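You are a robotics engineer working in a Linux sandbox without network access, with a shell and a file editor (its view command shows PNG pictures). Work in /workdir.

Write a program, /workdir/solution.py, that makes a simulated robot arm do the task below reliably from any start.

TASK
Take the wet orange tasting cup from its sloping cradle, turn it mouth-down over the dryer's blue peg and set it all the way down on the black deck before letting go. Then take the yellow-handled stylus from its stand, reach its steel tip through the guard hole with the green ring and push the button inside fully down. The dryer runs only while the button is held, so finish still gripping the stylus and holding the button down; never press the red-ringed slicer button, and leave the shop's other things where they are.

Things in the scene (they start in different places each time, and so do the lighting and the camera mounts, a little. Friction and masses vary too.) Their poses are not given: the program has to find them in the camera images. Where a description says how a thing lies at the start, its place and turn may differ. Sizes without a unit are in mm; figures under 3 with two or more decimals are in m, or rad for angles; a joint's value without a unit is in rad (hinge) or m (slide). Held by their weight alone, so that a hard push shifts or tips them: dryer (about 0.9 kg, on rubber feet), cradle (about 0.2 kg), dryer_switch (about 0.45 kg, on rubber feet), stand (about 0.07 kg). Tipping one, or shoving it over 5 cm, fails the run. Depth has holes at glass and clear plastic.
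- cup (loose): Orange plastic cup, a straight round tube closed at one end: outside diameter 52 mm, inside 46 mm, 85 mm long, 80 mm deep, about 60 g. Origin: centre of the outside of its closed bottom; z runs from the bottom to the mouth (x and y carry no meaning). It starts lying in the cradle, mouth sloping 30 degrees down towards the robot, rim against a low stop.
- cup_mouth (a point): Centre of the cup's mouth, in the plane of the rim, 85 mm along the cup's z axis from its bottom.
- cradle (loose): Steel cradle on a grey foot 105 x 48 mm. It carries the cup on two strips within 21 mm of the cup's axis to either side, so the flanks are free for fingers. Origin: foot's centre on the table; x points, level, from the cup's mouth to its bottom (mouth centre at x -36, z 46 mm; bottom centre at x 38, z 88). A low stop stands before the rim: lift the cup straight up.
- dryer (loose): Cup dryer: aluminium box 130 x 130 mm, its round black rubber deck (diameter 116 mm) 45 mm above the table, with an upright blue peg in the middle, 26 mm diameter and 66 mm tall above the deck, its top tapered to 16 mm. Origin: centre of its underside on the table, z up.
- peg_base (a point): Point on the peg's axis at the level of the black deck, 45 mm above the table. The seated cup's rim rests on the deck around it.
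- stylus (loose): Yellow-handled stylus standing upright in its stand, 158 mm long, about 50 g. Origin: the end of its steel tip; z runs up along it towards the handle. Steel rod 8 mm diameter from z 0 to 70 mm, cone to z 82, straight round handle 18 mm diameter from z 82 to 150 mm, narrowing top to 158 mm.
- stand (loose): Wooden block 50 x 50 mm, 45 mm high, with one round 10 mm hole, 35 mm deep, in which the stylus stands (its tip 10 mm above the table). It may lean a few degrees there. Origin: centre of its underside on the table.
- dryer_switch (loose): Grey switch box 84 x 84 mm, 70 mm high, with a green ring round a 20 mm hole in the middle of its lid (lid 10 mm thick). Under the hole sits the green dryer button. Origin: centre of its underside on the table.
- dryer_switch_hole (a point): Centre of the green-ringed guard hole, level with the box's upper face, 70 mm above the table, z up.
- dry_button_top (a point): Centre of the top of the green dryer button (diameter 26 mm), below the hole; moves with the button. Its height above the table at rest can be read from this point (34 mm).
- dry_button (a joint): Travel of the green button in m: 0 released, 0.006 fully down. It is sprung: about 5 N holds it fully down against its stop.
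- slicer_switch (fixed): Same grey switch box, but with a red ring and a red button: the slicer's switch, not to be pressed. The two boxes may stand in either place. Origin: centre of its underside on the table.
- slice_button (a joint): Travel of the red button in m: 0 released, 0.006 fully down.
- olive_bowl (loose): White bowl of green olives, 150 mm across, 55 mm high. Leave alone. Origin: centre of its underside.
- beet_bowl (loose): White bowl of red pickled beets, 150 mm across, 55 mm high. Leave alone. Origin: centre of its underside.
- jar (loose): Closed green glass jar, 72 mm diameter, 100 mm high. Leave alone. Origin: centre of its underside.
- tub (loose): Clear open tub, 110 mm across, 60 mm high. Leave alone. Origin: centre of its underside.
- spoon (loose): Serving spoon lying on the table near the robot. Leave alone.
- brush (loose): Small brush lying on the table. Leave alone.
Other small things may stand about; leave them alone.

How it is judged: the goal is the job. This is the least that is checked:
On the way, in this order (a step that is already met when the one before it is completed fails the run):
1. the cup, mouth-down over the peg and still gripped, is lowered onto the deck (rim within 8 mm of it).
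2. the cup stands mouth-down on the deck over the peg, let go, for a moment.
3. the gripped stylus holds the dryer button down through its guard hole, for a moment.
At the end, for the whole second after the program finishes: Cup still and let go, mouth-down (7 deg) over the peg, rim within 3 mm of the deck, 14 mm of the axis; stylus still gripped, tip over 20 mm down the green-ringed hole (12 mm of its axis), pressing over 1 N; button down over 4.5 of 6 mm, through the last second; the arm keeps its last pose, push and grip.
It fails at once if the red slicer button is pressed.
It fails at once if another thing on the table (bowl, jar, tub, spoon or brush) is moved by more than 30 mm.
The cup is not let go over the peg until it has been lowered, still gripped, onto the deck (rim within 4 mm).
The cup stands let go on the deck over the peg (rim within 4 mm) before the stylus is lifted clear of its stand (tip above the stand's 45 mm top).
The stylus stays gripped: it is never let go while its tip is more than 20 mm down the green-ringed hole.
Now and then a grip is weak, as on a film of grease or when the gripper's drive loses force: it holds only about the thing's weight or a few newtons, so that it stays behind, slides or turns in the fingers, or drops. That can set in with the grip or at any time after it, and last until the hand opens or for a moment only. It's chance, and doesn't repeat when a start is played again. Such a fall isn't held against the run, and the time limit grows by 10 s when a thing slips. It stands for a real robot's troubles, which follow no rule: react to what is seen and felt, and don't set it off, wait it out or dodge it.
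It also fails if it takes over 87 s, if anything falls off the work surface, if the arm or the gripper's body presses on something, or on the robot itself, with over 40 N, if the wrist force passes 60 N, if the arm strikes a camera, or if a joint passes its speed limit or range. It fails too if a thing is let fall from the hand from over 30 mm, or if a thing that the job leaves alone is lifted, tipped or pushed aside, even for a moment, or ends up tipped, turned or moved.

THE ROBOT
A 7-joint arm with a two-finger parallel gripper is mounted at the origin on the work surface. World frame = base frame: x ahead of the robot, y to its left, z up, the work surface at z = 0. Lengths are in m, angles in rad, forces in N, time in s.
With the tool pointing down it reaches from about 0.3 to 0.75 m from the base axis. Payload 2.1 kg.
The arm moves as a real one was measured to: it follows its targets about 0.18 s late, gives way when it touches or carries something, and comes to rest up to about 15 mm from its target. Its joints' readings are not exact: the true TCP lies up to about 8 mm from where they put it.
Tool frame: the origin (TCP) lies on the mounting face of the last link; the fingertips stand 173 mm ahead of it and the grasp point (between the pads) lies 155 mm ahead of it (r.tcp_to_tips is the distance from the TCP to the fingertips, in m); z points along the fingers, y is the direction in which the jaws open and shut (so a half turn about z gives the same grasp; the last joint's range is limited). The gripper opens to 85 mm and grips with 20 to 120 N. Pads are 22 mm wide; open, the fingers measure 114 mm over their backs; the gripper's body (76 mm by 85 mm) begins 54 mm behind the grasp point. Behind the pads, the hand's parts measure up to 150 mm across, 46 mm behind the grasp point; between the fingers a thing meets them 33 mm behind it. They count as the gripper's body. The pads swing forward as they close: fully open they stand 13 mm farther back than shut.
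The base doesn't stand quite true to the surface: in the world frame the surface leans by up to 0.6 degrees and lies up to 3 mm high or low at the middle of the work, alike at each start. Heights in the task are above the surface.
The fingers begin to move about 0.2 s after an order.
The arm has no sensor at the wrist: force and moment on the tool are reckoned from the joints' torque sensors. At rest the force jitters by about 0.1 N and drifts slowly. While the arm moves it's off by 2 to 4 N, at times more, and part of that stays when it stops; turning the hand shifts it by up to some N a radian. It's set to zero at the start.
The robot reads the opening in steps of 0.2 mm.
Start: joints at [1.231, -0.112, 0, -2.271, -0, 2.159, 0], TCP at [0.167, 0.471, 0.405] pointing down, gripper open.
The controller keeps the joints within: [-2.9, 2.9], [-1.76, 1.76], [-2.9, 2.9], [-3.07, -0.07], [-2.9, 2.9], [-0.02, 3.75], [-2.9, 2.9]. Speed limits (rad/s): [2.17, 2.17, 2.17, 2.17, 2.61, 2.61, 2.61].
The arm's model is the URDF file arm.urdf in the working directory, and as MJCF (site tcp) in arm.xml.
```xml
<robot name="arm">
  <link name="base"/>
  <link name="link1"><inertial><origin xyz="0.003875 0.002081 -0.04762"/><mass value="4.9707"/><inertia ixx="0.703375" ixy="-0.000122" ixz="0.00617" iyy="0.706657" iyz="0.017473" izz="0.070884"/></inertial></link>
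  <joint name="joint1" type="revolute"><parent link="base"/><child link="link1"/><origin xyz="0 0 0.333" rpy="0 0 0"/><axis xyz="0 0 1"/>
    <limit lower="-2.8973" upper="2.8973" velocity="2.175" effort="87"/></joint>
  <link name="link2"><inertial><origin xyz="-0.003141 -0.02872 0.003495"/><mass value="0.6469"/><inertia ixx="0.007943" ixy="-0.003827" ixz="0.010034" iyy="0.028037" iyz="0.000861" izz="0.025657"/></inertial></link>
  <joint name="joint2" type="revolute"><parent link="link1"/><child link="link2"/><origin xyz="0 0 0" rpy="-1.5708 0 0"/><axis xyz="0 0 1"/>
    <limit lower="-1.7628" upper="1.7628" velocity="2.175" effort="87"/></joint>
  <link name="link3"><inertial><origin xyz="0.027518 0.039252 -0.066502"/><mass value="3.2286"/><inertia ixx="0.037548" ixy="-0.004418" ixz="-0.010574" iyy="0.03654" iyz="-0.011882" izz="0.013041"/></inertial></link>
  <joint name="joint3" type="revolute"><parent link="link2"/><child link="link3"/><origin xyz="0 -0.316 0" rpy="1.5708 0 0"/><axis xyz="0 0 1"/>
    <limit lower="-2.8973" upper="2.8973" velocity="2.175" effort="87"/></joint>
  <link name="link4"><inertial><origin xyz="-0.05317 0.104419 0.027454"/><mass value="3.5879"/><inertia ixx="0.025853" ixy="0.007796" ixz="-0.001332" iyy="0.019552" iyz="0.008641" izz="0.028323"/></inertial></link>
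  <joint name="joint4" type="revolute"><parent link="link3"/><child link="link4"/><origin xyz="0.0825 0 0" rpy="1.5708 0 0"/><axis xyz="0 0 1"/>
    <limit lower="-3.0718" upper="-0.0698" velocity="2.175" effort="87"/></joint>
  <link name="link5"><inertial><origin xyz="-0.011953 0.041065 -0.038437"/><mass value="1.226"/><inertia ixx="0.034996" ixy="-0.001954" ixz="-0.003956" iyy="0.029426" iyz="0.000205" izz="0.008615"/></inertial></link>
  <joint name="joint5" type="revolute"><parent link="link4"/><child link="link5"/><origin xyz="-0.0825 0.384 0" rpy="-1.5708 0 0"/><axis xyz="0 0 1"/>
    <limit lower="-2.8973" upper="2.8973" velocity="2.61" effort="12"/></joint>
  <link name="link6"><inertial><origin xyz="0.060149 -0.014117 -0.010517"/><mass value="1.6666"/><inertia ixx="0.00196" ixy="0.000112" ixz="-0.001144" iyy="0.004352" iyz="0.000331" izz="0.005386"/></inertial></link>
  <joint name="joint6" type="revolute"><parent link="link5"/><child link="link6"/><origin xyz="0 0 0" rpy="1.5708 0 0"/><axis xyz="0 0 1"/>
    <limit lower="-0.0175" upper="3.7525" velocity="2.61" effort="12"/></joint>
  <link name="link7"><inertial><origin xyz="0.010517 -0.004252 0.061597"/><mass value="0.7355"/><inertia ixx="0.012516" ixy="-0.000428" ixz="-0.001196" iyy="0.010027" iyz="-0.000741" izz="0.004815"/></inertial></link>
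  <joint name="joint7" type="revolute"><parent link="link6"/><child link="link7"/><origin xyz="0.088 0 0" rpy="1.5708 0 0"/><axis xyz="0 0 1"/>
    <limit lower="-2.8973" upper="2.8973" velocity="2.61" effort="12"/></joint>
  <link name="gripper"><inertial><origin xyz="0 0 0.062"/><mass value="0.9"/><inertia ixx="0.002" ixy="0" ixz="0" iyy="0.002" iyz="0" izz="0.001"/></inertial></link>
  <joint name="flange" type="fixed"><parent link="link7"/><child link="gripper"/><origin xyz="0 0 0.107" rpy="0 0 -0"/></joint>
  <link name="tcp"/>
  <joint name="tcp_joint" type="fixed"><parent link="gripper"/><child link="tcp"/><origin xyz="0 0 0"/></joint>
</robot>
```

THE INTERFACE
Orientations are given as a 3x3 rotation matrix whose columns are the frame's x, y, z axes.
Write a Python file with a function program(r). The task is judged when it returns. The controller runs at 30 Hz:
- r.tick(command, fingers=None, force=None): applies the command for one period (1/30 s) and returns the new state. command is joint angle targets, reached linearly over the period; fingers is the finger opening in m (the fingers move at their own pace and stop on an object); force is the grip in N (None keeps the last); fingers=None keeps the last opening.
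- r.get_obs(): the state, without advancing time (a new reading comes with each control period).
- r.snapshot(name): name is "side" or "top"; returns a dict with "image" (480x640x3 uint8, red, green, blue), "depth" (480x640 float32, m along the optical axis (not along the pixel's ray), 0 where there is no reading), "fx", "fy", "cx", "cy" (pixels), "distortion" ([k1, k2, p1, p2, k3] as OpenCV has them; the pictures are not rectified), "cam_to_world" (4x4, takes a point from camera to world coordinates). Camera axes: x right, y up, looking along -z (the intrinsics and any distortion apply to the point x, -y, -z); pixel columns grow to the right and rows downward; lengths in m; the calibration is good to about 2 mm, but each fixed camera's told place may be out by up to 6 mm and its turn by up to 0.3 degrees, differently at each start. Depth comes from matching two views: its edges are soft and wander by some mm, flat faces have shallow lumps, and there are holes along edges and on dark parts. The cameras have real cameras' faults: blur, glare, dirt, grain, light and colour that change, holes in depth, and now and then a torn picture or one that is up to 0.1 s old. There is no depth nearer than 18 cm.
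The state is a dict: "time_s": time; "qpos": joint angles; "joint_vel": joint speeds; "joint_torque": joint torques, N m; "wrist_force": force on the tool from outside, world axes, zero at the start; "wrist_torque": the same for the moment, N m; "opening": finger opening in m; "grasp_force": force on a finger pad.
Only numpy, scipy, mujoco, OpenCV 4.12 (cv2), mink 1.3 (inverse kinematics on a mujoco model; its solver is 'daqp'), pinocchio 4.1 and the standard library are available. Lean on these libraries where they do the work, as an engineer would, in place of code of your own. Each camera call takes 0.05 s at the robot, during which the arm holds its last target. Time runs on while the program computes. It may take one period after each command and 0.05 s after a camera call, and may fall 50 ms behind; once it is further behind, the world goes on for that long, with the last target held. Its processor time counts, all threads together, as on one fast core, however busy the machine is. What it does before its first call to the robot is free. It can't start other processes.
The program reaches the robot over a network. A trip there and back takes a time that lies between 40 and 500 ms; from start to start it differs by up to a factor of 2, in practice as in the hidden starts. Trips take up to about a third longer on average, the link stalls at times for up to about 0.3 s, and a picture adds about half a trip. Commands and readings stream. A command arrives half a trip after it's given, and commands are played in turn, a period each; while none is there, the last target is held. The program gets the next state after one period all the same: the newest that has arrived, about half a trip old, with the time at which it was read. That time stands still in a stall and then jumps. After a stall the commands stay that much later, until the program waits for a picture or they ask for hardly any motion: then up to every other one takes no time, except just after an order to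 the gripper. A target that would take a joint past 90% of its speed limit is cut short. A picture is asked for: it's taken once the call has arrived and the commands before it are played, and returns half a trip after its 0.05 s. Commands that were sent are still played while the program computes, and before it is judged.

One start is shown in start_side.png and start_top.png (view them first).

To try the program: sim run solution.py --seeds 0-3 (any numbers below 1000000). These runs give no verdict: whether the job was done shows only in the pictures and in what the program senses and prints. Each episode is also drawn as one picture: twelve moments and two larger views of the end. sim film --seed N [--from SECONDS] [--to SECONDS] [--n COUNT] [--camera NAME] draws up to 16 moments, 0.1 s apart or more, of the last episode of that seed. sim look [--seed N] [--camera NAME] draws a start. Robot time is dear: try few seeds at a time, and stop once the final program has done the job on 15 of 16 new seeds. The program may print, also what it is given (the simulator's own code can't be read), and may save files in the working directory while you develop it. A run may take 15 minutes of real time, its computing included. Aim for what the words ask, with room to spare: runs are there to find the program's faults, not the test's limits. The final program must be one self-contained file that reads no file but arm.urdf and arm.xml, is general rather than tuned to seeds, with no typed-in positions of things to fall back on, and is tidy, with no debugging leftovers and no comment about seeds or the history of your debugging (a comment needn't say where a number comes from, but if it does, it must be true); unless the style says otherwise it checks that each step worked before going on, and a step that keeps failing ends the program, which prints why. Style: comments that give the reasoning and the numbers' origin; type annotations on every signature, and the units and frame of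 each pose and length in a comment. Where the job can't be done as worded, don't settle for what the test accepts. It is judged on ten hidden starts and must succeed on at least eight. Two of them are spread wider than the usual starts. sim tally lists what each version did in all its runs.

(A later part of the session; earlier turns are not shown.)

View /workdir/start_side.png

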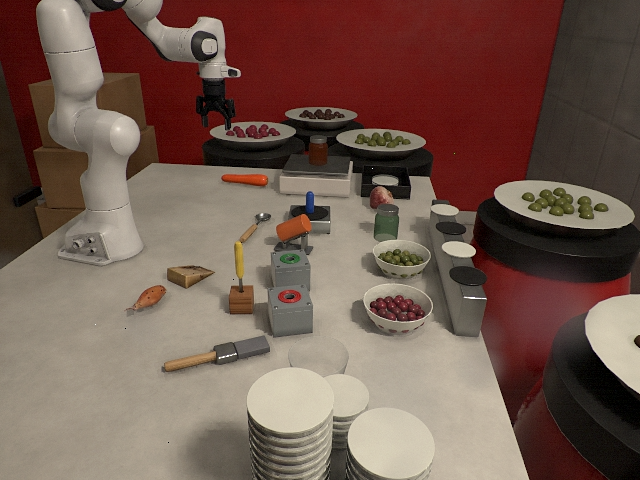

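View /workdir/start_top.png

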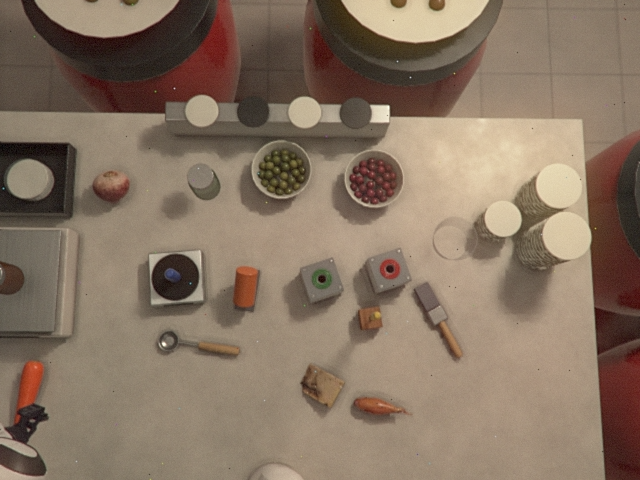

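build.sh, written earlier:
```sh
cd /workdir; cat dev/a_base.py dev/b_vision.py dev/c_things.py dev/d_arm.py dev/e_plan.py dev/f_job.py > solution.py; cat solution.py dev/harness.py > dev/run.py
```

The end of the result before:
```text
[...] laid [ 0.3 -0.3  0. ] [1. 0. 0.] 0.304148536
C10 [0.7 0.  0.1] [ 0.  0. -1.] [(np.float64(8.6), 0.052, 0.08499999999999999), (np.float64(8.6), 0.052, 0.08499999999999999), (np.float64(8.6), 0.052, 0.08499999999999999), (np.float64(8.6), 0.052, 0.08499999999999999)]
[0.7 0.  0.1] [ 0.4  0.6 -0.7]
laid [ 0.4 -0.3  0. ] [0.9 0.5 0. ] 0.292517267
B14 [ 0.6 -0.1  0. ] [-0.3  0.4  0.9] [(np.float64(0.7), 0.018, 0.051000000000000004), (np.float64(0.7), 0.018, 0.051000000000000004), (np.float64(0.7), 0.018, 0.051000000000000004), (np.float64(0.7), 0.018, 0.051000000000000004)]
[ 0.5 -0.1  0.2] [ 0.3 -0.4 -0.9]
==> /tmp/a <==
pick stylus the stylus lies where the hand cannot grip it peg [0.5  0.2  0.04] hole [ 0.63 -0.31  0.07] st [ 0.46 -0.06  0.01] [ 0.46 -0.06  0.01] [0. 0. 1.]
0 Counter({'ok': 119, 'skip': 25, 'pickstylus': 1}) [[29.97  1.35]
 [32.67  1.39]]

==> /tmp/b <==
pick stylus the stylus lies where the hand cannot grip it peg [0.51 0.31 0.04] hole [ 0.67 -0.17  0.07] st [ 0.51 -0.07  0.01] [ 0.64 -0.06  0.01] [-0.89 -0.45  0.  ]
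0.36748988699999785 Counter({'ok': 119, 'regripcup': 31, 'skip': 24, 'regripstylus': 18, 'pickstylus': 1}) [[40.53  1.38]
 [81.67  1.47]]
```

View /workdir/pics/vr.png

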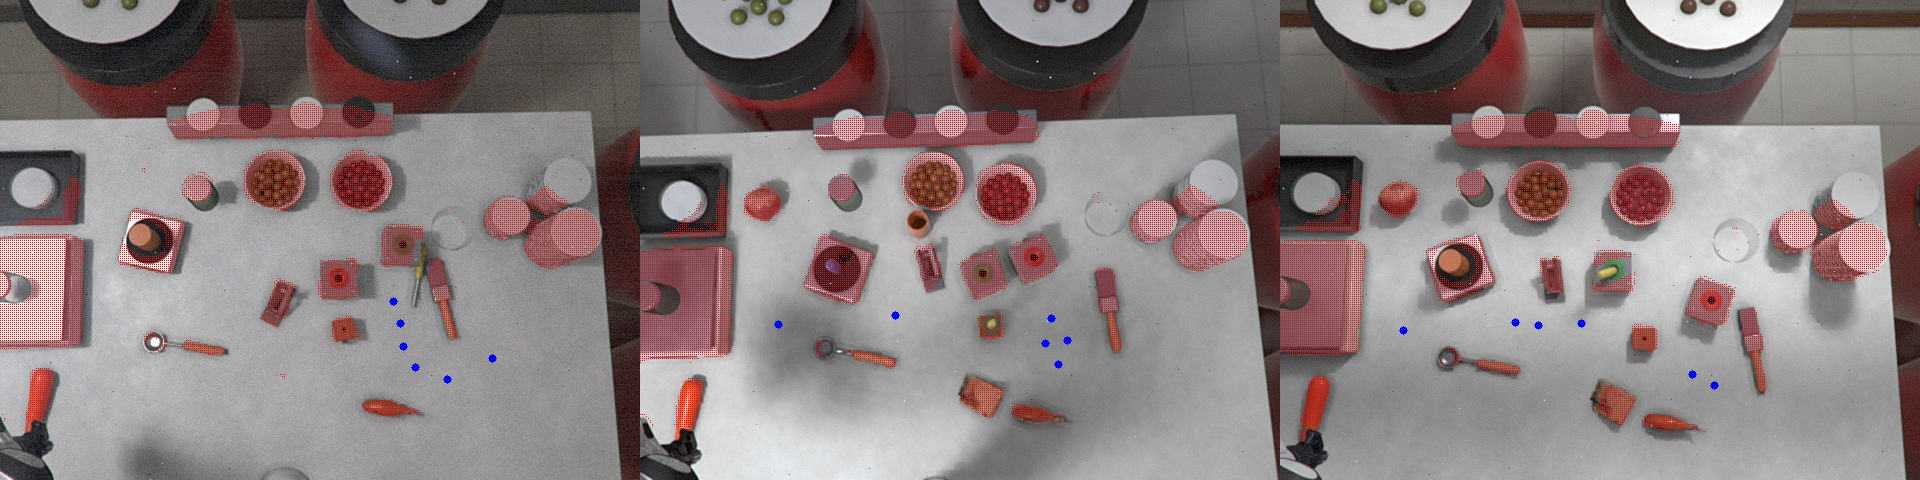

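```bash
cd /workdir && sh dev/build.sh && wc -l solution.py && cat dev/a_base.py dev/b_vision.py
```

```bash
cd /workdir && cat dev/c_things.py
```

```bash
cd /workdir && cat dev/d_arm.py dev/e_plan.py
```

```bash
cd /workdir && cat dev/f_job.py
```

```bash
cd /workdir && cat dev/harness.py; cat dev/t9.py; tail -20 dev/injC.py
```

```text
1490 solution.py
"""Set the cup mouth-down on the dryer, then hold the dryer's button down with the stylus.

Units are m, rad, N and s. A pose is a 4x4 matrix from a thing's own frame to the TABLE frame,
unless its comment says otherwise. The table frame is the robot's base frame, shifted and levelled
so that the work surface is z = 0. A HAND frame has the tool frame's axes (z along the fingers,
y across the jaws) and its origin at the grasp point.

The cameras' told poses and the joint readings are each out by more than the 6 mm that the stylus
has to spare in its hole, so nothing is aimed from them alone:
  1. both cameras are levelled on the table and matched to each other on the things they both see;
  2. the fingertips are shown to both cameras, which ties the arm to that same frame;
  3. whatever is in the hand is measured again over its target, which also shows up a slip.
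"""
from __future__ import annotations

from collections.abc import Callable, Iterator, Sequence
from dataclasses import dataclass
from functools import cached_property
from itertools import product
from operator import itemgetter
from typing import Any

import cv2
import mink
import mujoco
import numpy as np
from scipy import ndimage
from scipy.interpolate import CubicSpline
from scipy.optimize import least_squares
from scipy.spatial import cKDTree
from scipy.spatial.transform import Rotation

Array = np.ndarray
UP = np.array([0.0, 0.0, 1.0])
first = itemgetter(0)  # for sorting (cost, ...) tuples


class StepFailed(Exception):
    """A step did not work; the message says why."""


# ---------------------------------------------------------------------------------- geometry

def pose_of(position: Sequence[float] | Array, rotation: Array | None = None) -> Array:
    """The pose with this origin (m) and 3x3 rotation, in the frame these are given in."""
    pose = np.eye(4)
    pose[:3, 3] = position
    if rotation is not None:
        pose[:3, :3] = rotation
    return pose


def apply(pose: Array, points: Sequence[float] | Array) -> Array:
    """Take points (..., 3; m) from the pose's own frame to its parent frame."""
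    return np.asarray(points) @ pose[:3, :3].T + pose[:3, 3]


def turn(rotation_vector: Array) -> Array:
    """The 3x3 matrix of a rotation vector (rad)."""
    return cv2.Rodrigues(np.asarray(rotation_vector, float))[0]


def swing(start: Array, end: Array) -> Array:
    """The smallest rotation (3x3) that takes one direction to another."""
    return Rotation.align_vectors(end, start)[0].as_matrix()


def angle_between(a: Array, b: Array) -> float:
    """The angle (rad) between two directions."""
    return float(np.arctan2(np.linalg.norm(np.cross(a, b)), a @ b))


def shifted(pose: Array, shift: Array) -> Array:
    """The pose moved by a shift (m) given in its parent frame."""
    return pose_of(shift) @ pose


def lathe(*profile: tuple[float, float]) -> Array:
    """Vertices (m) of the round body about z that has these (z, radius) pairs."""
    a = np.linspace(0, 2 * np.pi, 32, endpoint=False)
    return np.vstack([np.c_[r * np.cos(a), r * np.sin(a), np.full(a.size, z)] for z, r in profile])


def corners(box: Array) -> Array:
    """The eight corners (m) of a box given as [low corner, high corner]."""
    return np.array(np.meshgrid(*box.T)).reshape(3, -1).T


# ----------------------------------------------------------------------------------- cameras

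# Opponent-colour signals of a white-balanced picture. Each is zero or less on grey and on the
# other things' colours. They are not divided by brightness, so a blurred edge stays where it is.
COLOURS: dict[str, Callable[[Array, Array, Array], Array]] = {
    "orange": lambda r, g, b: np.minimum(r - g, 2 * (g - b)),
    "yellow": lambda r, g, b: np.minimum(r, g) - b - 0.5 * np.abs(r - g),
    "green": lambda r, g, b: g - (r + b) / 2,
    "red": lambda r, g, b: r - (g + b) / 2,
    "blue": lambda r, g, b: b - (r + g) / 2,
    "dark": lambda r, g, b: -(r + g + b) / 3,
}


def in_reach(points: Array) -> Array:
    """Which points (..., 3; m, table frame) lie over the ground ahead that the arm can work on."""
    radius = np.hypot(points[..., 0], points[..., 1])
    return (radius > 0.22) & (radius < 0.80) & (points[..., 0] > 0.1)


class Camera:
    """A fixed camera: its lens, and its pose (x right, y down, z ahead, as in OpenCV)."""

    def __init__(self, shot: dict[str, Any]) -> None:
        self.matrix = np.array([[shot["fx"], 0, shot["cx"]], [0, shot["fy"], shot["cy"]], [0, 0, 1]])
        self.distortion = np.asarray(shot["distortion"], float)
        self.pose = shot["cam_to_world"] @ np.diag([1.0, -1.0, -1.0, 1.0])
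        rows, columns = np.indices(shot["depth"].shape, np.float32)
        flat = cv2.undistortPoints(np.dstack([columns, rows]).reshape(-1, 1, 2), self.matrix, self.distortion)
        self.rays = np.dstack([flat.reshape(*rows.shape, 2), np.ones_like(rows)])  # camera frame, z = 1

    def local(self, points: Array) -> Array:
        """Points (n, 3; m) from the table frame to the camera's."""
        return (points - self.pose[:3, 3]) @ self.pose[:3, :3]

    def project(self, points: Array) -> Array:
        """Pixels (n, 2; column, row) of points (n, 3; m, table frame)."""
        zero = np.zeros(3)
        return cv2.projectPoints(self.local(points), zero, zero, self.matrix, self.distortion)[0][:, 0]

    def cloud(self, depth: Array) -> Array:
        """The point (m, table frame) behind each pixel; holes come out at the camera itself."""
        return apply(self.pose.astype(np.float32), self.rays * depth[..., None])

    def level(self, depth: Array) -> Array:
        """Move the pose so that the table seen is z = 0. Returns the rotation (3x3) that took."""
        points = self.cloud(depth)[::3, ::3].reshape(-1, 3).astype(float)
        points = points[in_reach(points) & (np.abs(points[:, 2]) < 0.03)]
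        centre = points.mean(axis=0) * [1, 1, 0]
        terms = np.c_[points[:, :2] - centre[:2], np.ones(len(points))]
        plane = np.array([0.0, 0.0, np.median(points[:, 2])])
        for band in (0.012, 0.008, 0.005, 0.005):  # m; ends at twice the table's depth noise
            flat = np.abs(terms @ plane - points[:, 2]) < band
            plane = np.linalg.lstsq(terms[flat], points[flat, 2], rcond=None)[0]
        rotation = swing(np.array([-plane[0], -plane[1], 1.0]), UP)
        self.pose = pose_of(centre, rotation) @ pose_of(-centre - plane[2] * UP) @ self.pose
        return rotation


class View:
    """One or more pictures of a still scene from one camera, merged and white-balanced."""

    def __init__(self, camera: Camera, shots: Sequence[dict[str, Any]],
                 hand: Array | None = None, boxes: Sequence[Array] = ()) -> None:
        """`boxes` ([low, high]; m), given in the frame of the pose `hand`, may block the sight."""
        self.camera = camera
        self.hand, self.boxes = hand, boxes
        self.depth = merged_depth(shots)  # m along the optical axis, 0 in holes
        points = camera.cloud(self.depth)[::4, ::4]
        table = in_reach(points) & (np.abs(points[..., 2]) < 0.008)
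        # The table is grey: dividing by it takes out the light's colour and the exposure.
        images = [s["image"] / np.median(s["image"][::4, ::4][table], axis=0).astype(np.float32) for s in shots]
        if len(images) == 3:  # the median, so that one torn picture does no harm
            a, b, c = images
            self.image = np.maximum(np.minimum(a, b), np.minimum(np.maximum(a, b), c))
        else:
            self.image = images[-1]
        self._signals: dict[str, Array] = {}

    @cached_property
    def points(self) -> Array:
        """The point (m, table frame) behind each pixel."""
        return self.camera.cloud(self.depth)

    @cached_property
    def nearest(self) -> Array:
        """The least depth (m) within two pixels, which bridges the holes along edges."""
        return cv2.erode(np.where(self.depth > 0, self.depth, np.float32(9)), np.ones((5, 5), np.uint8))

    def signal(self, colour: str) -> Array:
        """How much of a colour each pixel has, in units of the table's brightness."""
        if colour not in self._signals:
            self._signals[colour] = COLOURS[colour](*cv2.split(cv2.GaussianBlur(self.image, (0, 0), 0.6)))
        return self._signals[colour]

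    def coloured(self, colour: str, purity: float) -> Array:
        """Points (n, 3; m, table frame) in reach whose colour signal is this share of their brightness."""
        r, g, b = cv2.split(self.image)
        brightness = np.maximum(np.maximum(r, g), b) + 0.1  # the 0.1 quiets grain in dark parts
        points = self.points[(self.signal(colour) > purity * brightness) & (self.depth > 0)]
        return points[in_reach(points)].astype(float)

    def behind_hand(self, points: Array) -> Array:
        """Which points (n, 3; m, table frame) the hand hides, or misses by less than the blur's 4 mm."""
        hidden = np.zeros(len(points), bool)
        if self.hand is not None:
            to_hand = np.linalg.inv(self.hand)
            eye = apply(to_hand, self.camera.pose[:3, 3])
            sights = apply(to_hand, points) - eye
            for low, high in self.boxes:
                ends = np.array([low - 0.004 - eye, high + 0.004 - eye])[:, None] / sights
                hidden |= ends.min(axis=0).max(axis=1) < np.minimum(ends.max(axis=0).min(axis=1), 1)
        return hidden


def merged_depth(shots: Sequence[dict[str, Any]]) -> Array:
    """The mean of the pictures' depths (m) where they agree; 0 elsewhere."""
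    stack = np.array([s["depth"] for s in shots])
    mean = stack.sum(axis=0) / np.maximum((stack > 0).sum(axis=0), 1).astype(np.float32)
    return np.where(stack.max(axis=0) - mean < 0.03, mean, np.float32(0))


# --------------------------------------------------------------------------- fitting outlines

SWELL = 0.5  # pixels by which an outline typically seems too wide or too narrow
CLEAR = 0.7  # share of an outline that proves a thing is there: true fits reach 0.8, mere grain 0.6
WIDE, NARROW = (8, 5, 3, 2, 2), (4, 3, 2, 2)  # pixels searched, round by round; one is about 2.4 mm


@dataclass(frozen=True)
class Part:
    """A convex piece of a thing, all of one colour."""
    vertices: Array  # m, in the thing's frame
    colour: str  # a key of COLOURS
    span: tuple[float, float] = (-1.0, 1.0)  # m along the thing's z: the stretch whose outline is free
    bulk: float = 0.06  # m by which its own face, with depth's errors, may seem nearer than its outline
    bar: float = 0.0  # m: the width of a thin grey part, which may be lighter or darker than its ground


@dataclass
class Edges:
    """Points of a model's outline in one view, and the picture's edges found across them."""
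    camera: Camera
    part: Part
    points: Array  # (n, 3) m, in the thing's frame
    normals: Array  # (n, 2) outward, in the picture
    found: Array  # (n, 2) pixels
    weight: Array  # (n,) 0 where no edge was found

    def misfit(self, pose: Array) -> Array:
        """How far (pixels) the outline at this pose lies outside each edge."""
        return ((self.camera.project(apply(pose, self.points)) - self.found) * self.normals).sum(axis=1)


def sample(image: Array, pixels: Array) -> Array:
    """The picture's values at pixels (..., 2; column, row), interpolated."""
    return ndimage.map_coordinates(image, [pixels[..., 1], pixels[..., 0]], order=1, mode="nearest")


def find_edges(view: View, part: Part, pose: Array, reach: float) -> Edges | None:
    """Look up to `reach` pixels to each side of the part's outline for the step in its colour."""
    camera = view.camera
    pixels = camera.project(apply(pose, part.vertices))
    hull = cv2.convexHull(pixels.astype(np.float32), returnPoints=False)[:, 0]
    hull = np.r_[hull, hull[0]]
    sides = np.diff(pixels[hull], axis=0)
    run = np.r_[0, np.cumsum(np.linalg.norm(sides, axis=1))]
    at = np.arange(0.5, run[-1], 1.5)  # pixels along the outline; closer ones would share their noise
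    points = np.column_stack([np.interp(at, run, c) for c in part.vertices[hull].T])
    normals = sides[np.searchsorted(run, at) - 1][:, ::-1] * [1, -1]
    normals /= np.linalg.norm(normals, axis=1, keepdims=True)
    placed = apply(pose, points)
    pixels = camera.project(placed)

    # Leave out what is hidden: by the hand, or by anything well nearer than the part's own bulk.
    free = (points[:, 2] >= part.span[0]) & (points[:, 2] <= part.span[1])
    distance = camera.local(placed)[:, 2]
    free &= ~view.behind_hand(placed) & (sample(view.nearest, pixels) > distance - part.bulk)
    if not free.any():
        return None
    points, normals, pixels = points[free], normals[free], pixels[free]

    offsets = np.arange(-reach - 0.75, reach + 0.76, 0.25)

    def drops(back: float) -> Array:
        across = pixels[:, None] + (offsets[:, None] - back) * normals[:, None]
        profile = sample(view.signal(part.colour), across)
        return profile[:, :-6] - profile[:, 6:]  # over 1.5 pixels, about the width of the lens's blur

    drop = drops(0.0)
    if part.bar:  # a step either way counts, if the opposite one lies a bar's width further in
        drop = np.sqrt(np.maximum(-drop * drops(part.bar * camera.matrix[0, 0] / distance.mean()), 0))
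    offsets = offsets[3:-3]
    best = (drop * np.exp(-0.5 * (offsets / reach) ** 2)).argmax(axis=1)  # of two edges, the nearer
    peak = drop[np.arange(len(best)), best]
    crest = np.clip(drop - 0.6 * peak[:, None], 0, None) * (np.abs(offsets - offsets[best, None]) <= 1.5)
    offset = (crest @ offsets) / (crest.sum(axis=1) + 1e-9)
    # A step under 2 % of the table's brightness is grain; faint ones count less than clear ones.
    weight = np.clip(peak / max(np.percentile(peak, 75), 0.04), 0, 1)
    weight *= (peak > 0.02) & (best > 0) & (best < len(offsets) - 1)
    return Edges(camera, part, points, normals, pixels + offset[:, None] * normals, weight)


@dataclass
class Fit:
    """A thing's fitted pose, and how much of its outline the pictures bear out."""
    pose: Array
    hits: int  # outline points with an edge within a pixel
    share: float  # of the outline in sight, bars left out: grey on grey may well not show

    @property
    def merit(self) -> float:
        """A figure for choosing between fits of one thing."""
        return self.hits * self.share


def nudged(pose: Array, frame: Array, step: Array) -> Array:
    """The pose after a shift (m) and turn (rad) along and about the axes of another pose, `frame`."""
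    return frame @ pose_of(step[:3], turn(step[3:])) @ np.linalg.inv(frame) @ pose


def fit_outline(views: Sequence[View], parts: Sequence[Part], guess: Array, frame: Array,
                doubt: Sequence[float], reaches: Sequence[float]) -> Fit:
    """Move a thing from its guessed pose until its outline lies on the pictures' edges.

    `doubt` is how far the guess may be out along (m) and about (rad) the axes of the pose `frame`;
    0 holds that freedom fixed. `reaches` are the search widths (pixels) of the rounds.
    """
    basis = np.diag(doubt)[:, np.nonzero(doubt)[0]]
    free = basis.shape[1]
    # Blur and bloom make an outline swell or shrink, so each view gets one more unknown for that.
    x = np.zeros(free + len(views))
    pose = guess
    edges: list[tuple[int, Edges]] = []

    def misfits(x: Array) -> Array:
        trial = nudged(guess, frame, basis @ x[:free])
        return np.concatenate([e.misfit(trial) + SWELL * x[free + i] for i, e in edges])

    def residuals(x: Array) -> Array:
        # Edges count as good to a pixel each: neighbours share their errors of blur and shading.
        return np.r_[misfits(x) * weight, x]

    for reach in reaches:
        edges = [(i, e) for i, v in enumerate(views) for p in parts if (e := find_edges(v, p, pose, reach))]
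        if not edges:
            return Fit(guess, 0, 0.0)
        weight = np.concatenate([e.weight for _, e in edges])
        x = least_squares(residuals, x, loss=edge_loss(len(x), reach / 3), max_nfev=6).x
        pose = nudged(guess, frame, basis @ x[:free])
    hit = (np.abs(misfits(x)) < 1) & (weight > 0.3)
    solid = np.concatenate([np.full(len(e.weight), not e.part.bar) for _, e in edges])
    return Fit(pose, int(hit.sum()), float(hit[solid].sum() / max(solid.sum(), 1)))


def edge_loss(priors: int, scale: float) -> Callable[[Array], Array]:
    """Cauchy's loss, for false edges, on all residuals but the last `priors`, which stay squares."""
    def loss(squares: Array) -> Array:
        grown = 1 + squares / scale ** 2
        rho = np.array([scale ** 2 * np.log(grown), 1 / grown, np.zeros_like(grown)])
        rho[0, -priors:], rho[1, -priors:] = squares[-priors:], 1.0
        return rho
    return loss
```

```text
# ------------------------------------------------------------------------------------ things
# Sizes (m) are the task's, except where a comment says they were measured in pictures.

DECK_HEIGHT, PEG_HEIGHT = 0.045, 0.066
LID_HEIGHT, BUTTON_HEIGHT, BUTTON_TRAVEL = 0.070, 0.034, 0.006
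STAND_HEIGHT, STAND_FLOOR = 0.045, 0.010
RING_RADIUS = 0.024  # measured in pictures

# These three have their origin on the axis, at the level of the deck or the lid; z is up.
DECK = Part(lathe((0, 0.058)), "dark")
PEG = Part(lathe((0, 0.013), (PEG_HEIGHT - 0.008, 0.013), (PEG_HEIGHT, 0.008)), "blue")
RINGS = {colour: Part(lathe((0, RING_RADIUS)), colour) for colour in ("green", "red")}


@dataclass(frozen=True)
class Thing:
    """A round thing to be carried. Both have the same kind of frame here: the origin is the centre
    of the end that goes down first (the cup's mouth, the stylus's tip), and z runs up the axis."""
    name: str
    parts: tuple[Part, ...]  # the first is the coloured cylinder that is gripped
    radius: float  # m, of that cylinder
    stretch: tuple[float, float]  # m along z that it covers
    purity: float  # share of a pixel's brightness that its colour reaches
    grips: tuple[tuple[float, float, float], ...]  # (m along z, slant in degrees, cost); see grasps()
    upper_part: float  # m along z: gripped below this, the hand is in the way of the job
    grip_force: float  # N
    weight: float  # N

    @property
    def middle(self) -> Array:
        """The centre (m, thing's frame) of the coloured cylinder."""
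        return np.mean(self.stretch) * UP

    @property
    def box(self) -> Array:
        """A box ([low, high]; m, thing's frame) round all of it."""
        return np.array([[-self.radius, -self.radius, 0.0], [self.radius, self.radius, self.stretch[1]]])

    def width(self, z: float) -> float:
        """Its diameter (m) at z (m) along the axis."""
        return 2 * self.radius if z > self.stretch[0] else self.parts[-1].bar or 2 * self.radius


# Grips that cost MAKESHIFT are for a thing that has fallen awkwardly, to lay it down a better way.
MAKESHIFT = 8.0

# The cup is gripped 22 mm from its end: at any slant its edge then lies at most hypot(22, 26) = 34 mm
# behind that point, and the hand leaves 38. A slant of 45 degrees is best: the wrist can lean that
# far at the dryer, and the top camera sees past it.
CUP = Thing(
    "cup", (Part(lathe((0, 0.026), (0.085, 0.026)), "orange"),), radius=0.026, stretch=(0.0, 0.085), purity=0.2,
    grips=(*((0.063, slant, abs(slant - 45) / 20) for slant in range(25, 86, 10)),
           *((0.022, slant, MAKESHIFT) for slant in (115, 135, 150))),
    upper_part=0.045, grip_force=60.0, weight=0.6)
# The stylus is gripped so that the 37 mm long pads end where the straight handle does, and best in
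# line with the fingers, since it is to be pushed along its axis.
STYLUS = Thing(
    "stylus", (Part(lathe((0.070, 0.004), (0.082, 0.009), (0.150, 0.009), (0.158, 0.005)), "yellow"),
               Part(lathe((0, 0.004), (0.070, 0.004)), "dark", (0.002, 0.064), bulk=0.022, bar=0.008)),
    radius=0.009, stretch=(0.076, 0.158), purity=0.15,
    grips=(*((0.131, slant, slant / 20) for slant in (0, 25, 45, 55, 65, 75, 85)),
           *((0.100, slant, 1 + slant / 20) for slant in (60, 75)),
           *((z, slant, MAKESHIFT) for z in (0.018, 0.05, 0.1, 0.14) for slant in (60, 90, 120))),
    upper_part=0.085, grip_force=80.0, weight=0.5)


@dataclass
class Scene:
    """What the first survey found."""
    cameras: dict[str, Camera]
    lean: Array  # 3x3 rotation from the robot's base frame to the table frame
    views: list[View]  # top and side, before anything was touched
    peg: Array  # m, table frame: the peg's axis at the deck
    hole: Array  # m, table frame: the centre of the green-ringed hole


def densest(points: Array, radius: float) -> Array:
    """Of points (n, 3; m, table frame), the thickest crowd within about `radius` (m) as seen from
    above. Empty if there are too few to be more than stray pixels."""
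    if len(points) < 8:
        return points[:0]
    tree = cKDTree(points[:, :2])
    seeds = points[::1 + len(points) // 300, :2]
    centre = seeds[tree.query_ball_point(seeds, radius, return_length=True).argmax()]
    for _ in range(2):
        crowd = points[tree.query_ball_point(centre, 1.3 * radius)]
        centre = crowd[:, :2].mean(axis=0)
    return crowd


def between(points: Array, low: float, high: float) -> Array:
    """The points (n, 3; m, table frame) between two heights (m)."""
    return points[(points[:, 2] > low) & (points[:, 2] < high)]


def spot_ring(views: Sequence[View], colour: str) -> Array | None:
    """Roughly the centre (m, table frame) of a switch's ring."""
    # The colour must lie on a flat lid, which rules out the green jar and the red beets.
    top = views[0].points[::2, ::2].reshape(-1, 3)
    lids = between(top[in_reach(top)], LID_HEIGHT - 0.007, LID_HEIGHT + 0.007)
    points = between(np.vstack([v.coloured(colour, 0.12) for v in views]), LID_HEIGHT - 0.008, LID_HEIGHT + 0.008)
    around = cKDTree(lids[:, :2]).query_ball_point(points[:, :2], 0.04, return_length=True)
    crowd = densest(points[around > 0.5 * around.max(initial=0)], RING_RADIUS)
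    return np.r_[crowd[:, :2].mean(axis=0), LID_HEIGHT] if len(crowd) else None


def spot_peg(views: Sequence[View]) -> Array | None:
    """Roughly the peg's foot (m, table frame), from the blue of its upper half."""
    blue = np.vstack([v.coloured("blue", 0.2) for v in views])
    crowd = densest(between(blue, DECK_HEIGHT + PEG_HEIGHT / 2, DECK_HEIGHT + PEG_HEIGHT + 0.01), 0.02)
    return np.r_[crowd[:, :2].mean(axis=0), DECK_HEIGHT] if len(crowd) else None


def fit_standing(view: View, part: Part, near: Array | None) -> Array | None:
    """The origin (m, table frame) of an upright part, from a rough one of the right height."""
    if near is None:
        return None
    fit = fit_outline([view], [part], pose_of(near), pose_of(near), [0.02, 0.02, 0, 0, 0, 0], WIDE)
    return fit.pose[:3, 3] if fit.share > CLEAR else None


def survey(shots: dict[str, list[dict[str, Any]]]) -> Scene:
    """Put both cameras into the table frame, and find the peg and the green hole."""
    cameras = {name: Camera(taken[0]) for name, taken in shots.items()}
    leans = [cameras[name].level(merged_depth(taken)) for name, taken in shots.items()]
    views = [View(cameras[name], taken) for name, taken in shots.items()]
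    rough = {"blue": spot_peg(views), "green": spot_ring(views, "green"), "red": spot_ring(views, "red")}
    from_side = {"blue": PEG, **RINGS}
    from_above = {"blue": DECK, **RINGS}  # the deck's edge is far longer and sharper than the peg's
    marks = {colour: at for colour, near in rough.items()
             if (at := fit_standing(views[0], from_above[colour], near)) is not None}
    if len(marks) < 2:
        raise StepFailed("the top camera does not show the dryer and the switches")

    # Levelling leaves a camera free to slide and turn on the table. Move the side camera until it
    # sees the marks where the top camera does.
    parts = [Part(from_side[colour].vertices + at, colour) for colour, at in marks.items()]
    pivot = pose_of(np.mean(list(marks.values()), axis=0))
    fit = fit_outline(views[1:], parts, np.eye(4), pivot, [0.01, 0.01, 0, 0, 0, 0.006], WIDE)
    if fit.share < 0.5:
        raise StepFailed("the two cameras do not agree on the dryer and the switches")
    cameras["side"].pose = np.linalg.inv(fit.pose) @ cameras["side"].pose
    views[1] = View(cameras["side"], shots["side"])

    # What glare hid from the top camera, the side camera can now supply.
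    peg, hole = (marks[c] if c in marks else fit_standing(views[1], from_side[c], rough[c]) for c in ("blue", "green"))
    if peg is None or hole is None:
        raise StepFailed("the blue peg or the green ring is not in sight")
    if "red" in marks and np.linalg.norm(hole - marks["red"]) < 0.07:  # the boxes are 84 mm wide
        raise StepFailed("the green ring cannot be told from the red one")
    return Scene(cameras, Rotation.from_matrix(leans).mean().as_matrix(), views, peg, hole)


def surface_gap(thing: Thing, pose: Array, points: Array) -> Array:
    """How far (m) points (n, 3; table frame) lie outside the thing's coloured cylinder."""
    local = (points - pose[:3, 3]) @ pose[:3, :3] - thing.middle
    over = np.c_[np.hypot(local[:, 0], local[:, 1]) - thing.radius, np.abs(local[:, 2]) - np.ptp(thing.stretch) / 2]
    return np.linalg.norm(np.maximum(over, 0), axis=1) + np.minimum(over.max(axis=1), 0)


def fit_cloud(thing: Thing, points: Array, guess: Array, frame: Array, doubt: Sequence[float]) -> tuple[float, Array]:
    """A rough pose from depth alone, and its cost; the arguments are as in fit_outline()."""
    points = points[::1 + len(points) // 200]
    basis = np.diag(doubt)[:, np.nonzero(doubt)[0]]

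    def residuals(x: Array) -> Array:
        return np.r_[surface_gap(thing, nudged(guess, frame, basis @ x), points) / 0.004, x]  # 4 mm: depth noise

    found = least_squares(residuals, np.zeros(basis.shape[1]), loss=edge_loss(basis.shape[1], 1.0), max_nfev=15)
    return found.cost, nudged(guess, frame, basis @ found.x)


def reversed_pose(thing: Thing, pose: Array) -> Array:
    """The pose that fills the same cylinder with the ends exchanged."""
    return pose @ pose_of(2 * thing.middle, np.diag([1.0, -1.0, -1.0]))


def end_is_open(views: Sequence[View], cup: Array) -> float:
    """Evidence that the end taken for the bottom of the cup at this pose is in fact its mouth:
    over 0 if a camera sees into it, under 0 if one sees it shut, 0 if none faces it."""
    spots = apply(cup, lathe((CUP.stretch[1], 0.006), (CUP.stretch[1], 0.012)))
    evidence = 0.0
    for view in views:
        sight = view.camera.pose[:3, 3] - spots.mean(axis=0)
        facing = cup[:3, 2] @ sight / np.linalg.norm(sight)
        columns, rows = np.clip(view.camera.project(spots).round().astype(int), 0, [639, 479]).T
        beyond = view.depth[rows, columns] - view.camera.local(spots)[:, 2]
        beyond = beyond[(beyond > -0.015) & ~view.behind_hand(spots)]
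        if facing > 0.25 and len(beyond) >= 10:
            # Through the mouth the far wall lies a radius deeper or more; the line is drawn at half.
            evidence += facing * np.clip(np.median(beyond) / 0.012 - 1, -1, 1)
    return evidence


def locate(thing: Thing, views: Sequence[View], points: Array, likely: Sequence[Array] = ()) -> Array:
    """The pose of a thing at rest, however it lies, from points (n, 3; m) of its colour and the
    poses it is likely to have, the likeliest first."""
    crowd = densest(points, 0.045)
    if len(crowd) == 0:
        raise StepFailed(f"the {thing.name} is not in sight")
    centre = np.median(crowd, axis=0)
    axes = [UP] + [np.array([np.cos(a), np.sin(a), rise]) for a in np.arange(4) * np.pi / 4 for rise in (0.6, -0.6)]
    starts = [pose_of(centre, swing(UP, axis)) @ pose_of(-thing.middle) for axis in axes]
    rough = sorted((fit_cloud(thing, crowd, s, s @ pose_of(thing.middle), [0.03] * 3 + [1, 1, 0]) for s in starts),
                   key=first)
    guesses = [p for p in likely if np.linalg.norm(apply(p, thing.middle) - centre) < 0.04]
    guesses.append(rough[0][1])
    if thing is STYLUS:  # depth hardly shows the rod, so the outline has to say which end it is on
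        guesses.append(reversed_pose(thing, rough[0][1]))
    # Standing upright is tried too, and kept to unless the edges clearly say otherwise: a lean
    # towards the side camera shows only faintly, and would else follow the noise.
    fits = [fit_outline(views, thing.parts, guess, guess @ pose_of(thing.middle), [0.01] * 3 + [lean, lean, 0], WIDE)
            for guess, lean in [(starts[0], 0.025)] + [(g, 0.15) for g in guesses]]
    # A stylus can neither reach into the table nor stay standing on its handle.
    merits = np.array([f.merit * (thing is CUP or (f.pose[2, 3] > -0.01 and f.pose[2, 2] > -0.5)) for f in fits])
    fit = fits[0] if merits[0] >= 0.9 * merits.max() else fits[merits.argmax()]
    if fit.share < 0.5:
        raise StepFailed(f"the {thing.name} has no clear outline")
    if thing is STYLUS:
        return fit.pose
    # The cup's outline is the same both ways round. If neither end is in sight, the mouth is taken
    # to be the lower end, or, for a level cup, the end nearer to where it last pointed.
    other = reversed_pose(thing, fit.pose)
    evidence = end_is_open(views, other) - end_is_open(views, fit.pose)
    hunch = fit.pose[2, 2] + (0.2 * likely[0][:3, 2] @ fit.pose[:3, 2] if likely else 0.0)
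    return fit.pose if evidence + 0.2 * hunch > 0 else other


def locate_held(thing: Thing, views: Sequence[View], hand: Array, expected: Array) -> Fit:
    """The pose of a thing in the fingers. The jaws centre it across y and keep it square to that,
    so it can only have slid along the hand's x and z and turned about its y."""
    fit = fit_outline(views, thing.parts, expected, hand, [0.003, 0.001, 0.005, 0.004, 0.02, 0.004], NARROW)
    # It may have slipped further than that search reaches, so try again from a looser start, and
    # from depth. Between the jaws nothing else has its colour: a faint tinge will do.
    guesses = [fit.pose]
    points = np.vstack([v.coloured(thing.parts[0].colour, 0.4 * thing.purity) for v in views])
    local = (points - hand[:3, 3]) @ hand[:3, :3]
    points = points[(np.linalg.norm(local, axis=1) < 0.1) & (np.abs(local[:, 1]) < thing.radius + 0.012)]
    if len(points) >= 8:
        starts = [nudged(expected, hand, np.array([0, 0, 0, 0, a, 0])) for a in (0.0, -0.6, 0.6)]
        guesses.append(min((fit_cloud(thing, points, s, hand, [0.01, 0, 0.01, 0, 0.3, 0]) for s in starts), key=first)[1])
    slipped = max((fit_outline(views, thing.parts, g, hand, [0.01, 0.001, 0.01, 0.004, 0.15, 0.004], WIDE)
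                   for g in guesses), key=lambda f: f.merit)
    return slipped if slipped.merit > 1.15 * fit.merit else fit
```

```text
# --------------------------------------------------------------------------------------- arm

RATE = 30.0  # Hz
GRASP_POINT = 0.155  # m from the TCP along the fingers
OPEN = 0.085  # m
JOINT_SPEED = 1.5  # rad/s at the peak: 70 % of the slowest joints' limit
GENTLE = 20.0  # N, the gripper's least force
STILL = np.zeros(7)

# The arm behaves like a spring and damper in each joint and another pair at the TCP, with dry
# friction in the joints; the friction is what leaves it up to 15 mm short. This model matches
# logged moves to about 0.1 N m, and commands are led by just enough to cancel it.
JOINT_SPRING = np.array([40.0, 30.0, 50.0, 25.0, 35.0, 25.0, 10.0])  # N m / rad
JOINT_DAMPER = np.array([6.9, 7.3, 6.7, 6.7, 3.6, 2.6, 1.5])  # N m s / rad
TCP_SPRING = np.array([344.0] * 3 + [14.5] * 3)  # N / m, N m / rad
TCP_DAMPER = np.array([27.0] * 3 + [2.0] * 3)  # N s / m, N m s / rad
FRICTION = np.array([0.63, 1.05, 0.77, 1.10, 1.00, 0.47, 0.52])  # N m
JOINT_BIAS = np.array([-0.01, -0.78, 0.14, 0.56, 0.13, 0.17, -0.13])  # N m
TCP_BIAS = np.array([0.0, 0.0, -1.7, 0.0, 0.0, 0.0])  # N, N m
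INERTIA_SHARE = 0.84

# True angle less reading (rad). Fitted to pictures of the fingertips in many postures; it belongs
# to the arm and came out alike in separate sessions. What is left is measured in each run.
JOINT_ERROR = np.array([0.8, 7.2, 1.4, 0.5, 6.7, -8.4, 0.9]) * 1e-3


def ease(t: Array) -> tuple[Array, Array, Array]:
    """The minimum-jerk way from 0 to 1 at times t in 0..1, with its first two derivatives."""
    return t ** 3 * (10 - 15 * t + 6 * t * t), 30 * (t * (1 - t)) ** 2, 60 * t * (1 - t) * (1 - 2 * t)


class Kinematics:
    """The arm's geometry. Poses here are the HAND's, in the robot's base frame."""

    def __init__(self) -> None:
        self.model = mujoco.MjModel.from_xml_path("arm.xml")
        self.model.qpos0[:] = -JOINT_ERROR  # so that every joint angle in this file is a reading
        self.state = mink.Configuration(self.model)
        self.reach = mink.FrameTask("tcp", "site", position_cost=1.0, orientation_cost=0.5, lm_damping=1.0)
        # The spare freedom is spent on staying near the seed, the upper arm's roll above all.
        self.stay = mink.PostureTask(self.model, cost=np.array([1, 1, 3, 1, 1, 1, 1]) * 2e-3)
        self.limits = [mink.ConfigurationLimit(self.model)]

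    def hand(self, q: Array) -> Array:
        """The hand's pose at joint angles q (rad)."""
        self.state.update(q)
        return self.state.get_transform_frame_to_world("tcp", "site").as_matrix() @ pose_of(GRASP_POINT * UP)

    def solve(self, hand: Array, seed: Array, rounds: int = 30) -> Array | None:
        """Joint angles (rad) near the seed that give a hand pose; None if there are none."""
        self.state.update(seed)
        self.reach.set_target(mink.SE3.from_matrix(hand @ pose_of(-GRASP_POINT * UP)))
        for _ in range(rounds):
            if np.abs(self.reach.compute_error(self.state)).max() < 5e-5:
                return self.state.q
            self.stay.set_target_from_configuration(self.state)
            step = mink.solve_ik(self.state, [self.reach, self.stay], 1.0, "daqp", limits=self.limits)
            self.state.integrate_inplace(step, 1.0)
        return None

    def posture(self, hand: Array) -> Array | None:
        """Joint angles (rad) for a hand pose, with the elbow up and the wrist unflipped."""
        wrist = apply(hand, -0.26 * UP)  # 0.107 + 0.155 m behind the grasp point
        bearing = np.arctan2(wrist[1], wrist[0])
        jaws = np.arctan2(hand[0, 1], -hand[1, 1])  # the hand's turn about the vertical
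        last = np.clip((bearing - jaws + np.pi) % (2 * np.pi) - np.pi, -2.8, 2.8)
        return self.solve(hand, np.array([bearing, 0.2, 0.0, -2.2, 0.0, 2.4, last]))

    def jacobian(self, q: Array) -> Array:
        """The TCP's Jacobian (6x7, base axes) at joint angles q (rad)."""
        self.state.update(q)
        jacobian = np.zeros((6, 7))
        mujoco.mj_jacSite(self.model, self.state.data, jacobian[:3], jacobian[3:], self.model.site("tcp").id)
        return jacobian

    def lead(self, q: Array, speed: Array, acceleration: Array, sliding: Array, wrench: Array) -> Array:
        """The command (rad) under which the joints follow q (rad) and the TCP exerts a wrench
        (N, N m; base axes). `sliding` is each joint's way of travel, from -1 to 1."""
        jacobian = self.jacobian(q)
        inertial = np.zeros(7)
        mujoco.mj_crb(self.model, self.state.data)
        mujoco.mj_mulM(self.model, self.state.data, inertial, acceleration)
        torque = (FRICTION * sliding + JOINT_BIAS + JOINT_DAMPER * speed + INERTIA_SHARE * inertial
                  + jacobian.T @ (TCP_DAMPER * (jacobian @ speed) + TCP_BIAS + wrench))
        stiffness = np.diag(JOINT_SPRING) + jacobian.T @ (TCP_SPRING[:, None] * jacobian)
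        return q + np.linalg.solve(stiffness, torque)

    def slack(self, q: Array) -> float:
        """How far (rad) joint angles are from a limit, from full stretch or from self-contact."""
        self.state.update(q)
        low, high = self.model.jnt_range.T
        # The forearm meets the shoulder when the wrist is about 0.2 m from the base's axis; the elbow
        # moves the wrist 0.3 m a radian. The hand nears the forearm as joint 6 closes.
        folded = (np.hypot(*self.state.data.body("link5").xpos[:2]) - 0.23) / 0.3
        return float(min((q - low).min() - 0.03, (high - q).min() - 0.03, folded, -0.7 - q[3], q[5] - 0.9))

    def path(self, start: Array, end: Array, arch: Sequence[float] | Array = (0, 0, 0)) -> CubicSpline:
        """Joint angles (rad) over 0..1 that carry the grasp point along a line, bowed in the middle by
        `arch` (m, base frame). The hand turns as if the joints were blended evenly: no wrist flips."""
        a, b = self.hand(start)[:3, 3], self.hand(end)[:3, 3]
        shares = np.linspace(0, 1, 4 + int(8 * np.abs(end - start).max() + 60 * np.linalg.norm(arch)))
        knots = []
        for share in shares:
            blend = start + share * (end - start)
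            point = a + share * (b - a) + 4 * share * (1 - share) * np.asarray(arch)
            q = self.solve(pose_of(point, self.hand(blend)[:3, :3]), blend)
            if q is None or self.slack(q) < 0:
                raise StepFailed("the arm has no path to its next pose")
            knots.append(q)
        return CubicSpline(shares, knots)


class Arm:
    """The real arm and gripper. Poses here are the HAND's, in the table frame."""

    def __init__(self, robot: Any, kinematics: Kinematics, base: Array, delay: float) -> None:
        self.robot = robot
        self.kinematics = kinematics
        self.base = base  # pose of the robot's base frame
        self.delay = delay  # s from giving a command to reading its effect
        self.state = robot.get_obs()
        self.q = self.state["qpos"].copy()  # rad: where the joints are meant to be
        self.sliding = np.zeros(7)
        self.wrench = np.zeros(6)  # N, N m to be exerted at the TCP, base axes
        self.fingers, self.grip_force = OPEN, GENTLE  # m, N

    def at(self, q: Array) -> Array:
        """The hand's pose at joint angles q (rad)."""
        return self.base @ self.kinematics.hand(q)

    @property
    def hand(self) -> Array:
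        """The hand's pose by the latest reading."""
        return self.at(self.state["qpos"])

    @property
    def holding(self) -> bool:
        """Whether something keeps the closing fingers apart."""
        return self.fingers == 0 and self.state["opening"] > 0.003

    @property
    def weak(self) -> bool:
        """Whether the pads feel less than half the grip that was ordered."""
        return self.state["grasp_force"] < self.grip_force / 2

    @property
    def lift_force(self) -> float:
        """The upward force (N) on the hand. Its zero wanders, so only changes in it mean anything."""
        return float(self.state["wrist_force"][2])

    def posture(self, hand: Array) -> Array | None:
        """Joint angles (rad) for a hand pose that leave room for moves close by, or None."""
        q = self.kinematics.posture(np.linalg.solve(self.base, hand))
        return None if q is None or self.kinematics.slack(q) < 0.15 else q

    def nearby(self, hand: Array, seed: Array) -> Array:
        """Joint angles (rad) close to the seed for a hand pose."""
        q = self.kinematics.solve(np.linalg.solve(self.base, hand), seed)
        if q is None:
            raise StepFailed("the pose is out of the arm's reach")
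        return q

    def tick(self, speed: Array = STILL, acceleration: Array = STILL) -> None:
        """One control period at self.q, with the joints' speed (rad/s) and acceleration (rad/s^2)."""
        command = self.kinematics.lead(self.q, speed, acceleration, self.sliding, self.wrench)
        self.state = self.robot.tick(command, self.fingers, self.grip_force)

    def wait(self, seconds: float) -> None:
        """Hold the pose."""
        for _ in range(round(seconds * RATE)):
            self.tick()

    def wait_until_steady(self, key: str, tolerance: float, patience: float) -> None:
        """Hold until a reading has stayed within the tolerance for 0.1 s, or `patience` (s) is over.
        The reading's own clock is used, so that a stalled link is not mistaken for rest."""
        since = self.state
        for _ in range(round(patience * RATE)):
            self.tick()
            if np.abs(self.state[key] - since[key]).max() > tolerance:
                since = self.state
            elif self.state["time_s"] - since["time_s"] >= 0.099:
                return

    def settle(self) -> None:
        """Let the joints creep the last bit, then leave them to their friction until they read still."""
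        self.wait(0.13)
        self.sliding = STILL
        self.wait(self.delay)
        self.wait_until_steady("qpos", 4e-4, 1.5)

    def follow(self, path: CubicSpline, speed: float, stop: Callable[[], bool] | None = None) -> bool:
        """Run along a path at a mean speed (m/s) of at most `speed`. False if `stop` cut it short."""
        length = np.linalg.norm(np.diff([self.at(q)[:3, 3] for q in path(np.linspace(0, 1, 9))], axis=0), axis=1).sum()
        share, pace, _ = ease(np.linspace(0, 1, 41))
        turning = np.abs(path(share, 1) * pace[:, None]).max() / JOINT_SPEED
        ticks = int(RATE * (0.35 + max(length / speed, turning)))  # the 0.35 s keeps short moves soft
        seconds = ticks / RATE
        for share, pace, gain in zip(*ease(np.arange(1, ticks + 1) / ticks)):
            pace, gain = pace / seconds, gain / seconds ** 2
            self.q, slope = path(share), path(share, 1)
            self.sliding = np.clip(slope / 0.002, -1, 1)  # a joint with under 2 mrad to go is led less
            self.tick(slope * pace, slope * gain + path(share, 2) * pace ** 2)
            if stop is not None and stop():
                # Fall back to where the arm really is, so that it does not go on pushing.
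                self.q, self.sliding = self.state["qpos"].copy(), STILL
                return False
        return True

    def move(self, hand: Array, speed: float = 0.15, stop: Callable[[], bool] | None = None) -> bool:
        """Go straight to a nearby pose at a mean speed (m/s). False if `stop` cut it short."""
        return self.follow(self.kinematics.path(self.q, self.nearby(hand, self.q)), speed, stop)

    def trim(self, hand: Array) -> None:
        """Come to rest at a pose close by, with one more move if the readings are over 1.5 mm off."""
        self.settle()
        if np.linalg.norm((self.hand - hand)[:3, 3]) > 0.0015:
            self.correct(hand)

    def correct(self, hand: Array) -> None:
        """Make a small move from rest. It starts from the reading, so friction is led the right way."""
        self.q = self.state["qpos"].copy()
        self.move(hand, 0.05)
        self.settle()

    def set_fingers(self, opening: float, force: float) -> None:
        """Send the fingers to an opening (m) with a force (N), and wait until they have stopped."""
        self.fingers, self.grip_force = opening, force
        self.wait(self.delay + 0.35)  # they start 0.2 s after the order
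        self.wait_until_steady("opening", 3e-4, 2.0)

    def push(self, point: Array, force: float) -> None:
        """Exert from now on a downward force (N) at a point (m, table frame) that the hand carries."""
        lever = point - apply(self.hand, -GRASP_POINT * UP)
        self.wrench = np.r_[-force * UP, np.cross(lever, -force * UP)]


# ---------------------------------------------------------------------------------- planning

FINGERTIP = 0.0184  # m ahead of the grasp point when shut
SKIM = 0.0015  # m that the fingertips keep over the table
HALF_TURN = pose_of([0, 0, 0], np.diag([-1.0, -1.0, 1.0]))  # about the fingers: the same grasp

# The shut fingertips' outline (m, HAND frame), fitted to pictures; the knuckles hide the rest.
TIPS = Part(np.array([[sx * x, sy * y, z] for sx in (-1, 1) for sy in (-1, 1) for x, y, z in (
    (0.0098, 0.0053, 0.0176), (0.0061, 0.0136, 0.0087), (0.0098, 0.0053, -0.019), (0.0061, 0.0141, -0.019))]),
    "dark", (-0.010, 1.0))
WRIST = np.array([[-0.09, -0.09, -0.33], [0.09, 0.09, -GRASP_POINT]])  # m, HAND frame, generous


def fingertip_reach(opening: float) -> float:
    """How far (m) the fingertips are ahead of the grasp point at an opening (m). Each rides on a
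    swinging link, whose sizes here give the stated 13 mm between open and shut."""
    return FINGERTIP - 0.0572 + float(np.sqrt(0.0575 ** 2 - (opening / 2 - 0.0057) ** 2))


def hand_boxes(opening: float) -> list[Array]:
    """Boxes ([low, high]; m, HAND frame) round the gripper at an opening (m); the fingers come first."""
    tip, y = fingertip_reach(opening), opening / 2
    root = tip - 0.0375
    finger = np.array([[-0.011, y, root], [0.011, y + 0.0145, tip]])
    knuckle = np.array([[-0.018, y, -0.06], [0.018, min(y + 0.035, 0.075), root]])
    return [finger, np.sort(finger * [1, -1, 1], axis=0), knuckle, np.sort(knuckle * [1, -1, 1], axis=0),
            np.array([[-0.020, -0.075, -0.10], [0.020, 0.075, -0.04]]),
            np.array([[-0.038, -0.043, -GRASP_POINT], [0.038, 0.043, -0.054]])]


def clearance(pose: Array, boxes: Sequence[Array], obstacles: Array) -> float:
    """The least distance (m) from boxes, given in the pose's frame, to points (n, 3; table frame)."""
    local = (obstacles - pose[:3, 3]) @ pose[:3, :3]
    return min(float(np.linalg.norm(local - np.clip(local, *box), axis=1).min(initial=1.0)) for box in boxes)


def lowest(pose: Array, boxes: Sequence[Array]) -> float:
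    """The height (m) of the lowest corner of boxes given in the pose's frame."""
    return float(apply(pose, np.vstack([corners(box) for box in boxes]))[:, 2].min())


def hull_points(thing: Thing, pose: Array) -> Array:
    """Points (m, in the pose's parent frame) on the thing's surface, to stand for it as an obstacle."""
    return apply(pose, lathe(*[(z, thing.radius) for z in np.linspace(0, thing.stretch[1], 8)])[::2])


def grasps(thing: Thing, pose: Array) -> Iterator[tuple[Array, float, float]]:
    """Hand poses that grip a thing from above with level jaws, with the width (m) and cost of each.

    A grip's slant is the angle from the thing's downward axis to the fingers, and so the hand's
    lean once the thing is upright.
    """
    down = -pose[:3, 2]
    if abs(down[2]) > 0.97:  # within 14 degrees of upright: any side will do
        sides = [np.array([np.cos(a), np.sin(a), 0]) for a in np.arange(24) * np.pi / 12]
    else:
        sides = [UP, -UP]
    for side, (along, slant, cost) in product(sides, thing.grips):
        y = np.cross(side, down)
        y /= np.linalg.norm(y)
        z = turn(y * np.radians(slant)) @ down
        if z[2] > -0.55:
            continue
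        hand = pose_of(apply(pose, along * UP), np.column_stack([np.cross(y, z), y, z]))
        if thing is CUP:  # 5 mm nearer the fingertips makes the 33 mm behind the grasp point 38
            hand = shifted(hand, -0.005 * z)
        # For something lying on the table, draw back until the fingertips just pass over it.
        width = thing.width(along)
        hand = shifted(hand, z * max(SKIM - lowest(hand, hand_boxes(width)[:2]), 0) / z[2])
        yield hand, width, cost
        yield hand @ HALF_TURN, width, cost


def blindness(hand: Array, cameras: dict[str, Camera]) -> float:
    """A cost for how badly the cameras could measure what the hand holds at this pose."""
    sights = {name: camera.pose[:3, 3] - hand[:3, 3] for name, camera in cameras.items()}
    if hand[2, 2] < -0.95:
        # An upright hand hides everything from above. The side camera should then look along the
        # jaws: it cannot tell distance, and that is the direction in which the jaws centre things.
        return 4 * abs(hand[:3, 0] @ sights["side"]) / float(np.linalg.norm(sights["side"]))
    return sum(3 * max(0.0, 0.9 - angle_between(-hand[:3, 2], sight)) for sight in sights.values())


def effort(q: Array, start: Array) -> float:
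    """A cost for joint angles (rad): the way there from `start`, a wound-up last joint, an elbow
    (joint 4) nearly straight or folded, and a nearly straight wrist (joint 6 near pi)."""
    return float(0.25 * np.abs(q - start).max() + 0.12 * q[6] ** 2 + 2 * max(q[3] + 1.6, 0) + 2 * max(-2.6 - q[3], 0)
                 + 2 * max(q[5] - 2.8, 0))


def crowding(gap: float) -> float:
    """A cost for passing an obstacle at a distance (m): none from 20 mm, forbidding under 3 mm."""
    return np.inf if gap < 0.003 else 6 * max(1 - gap / 0.02, 0) ** 2
```

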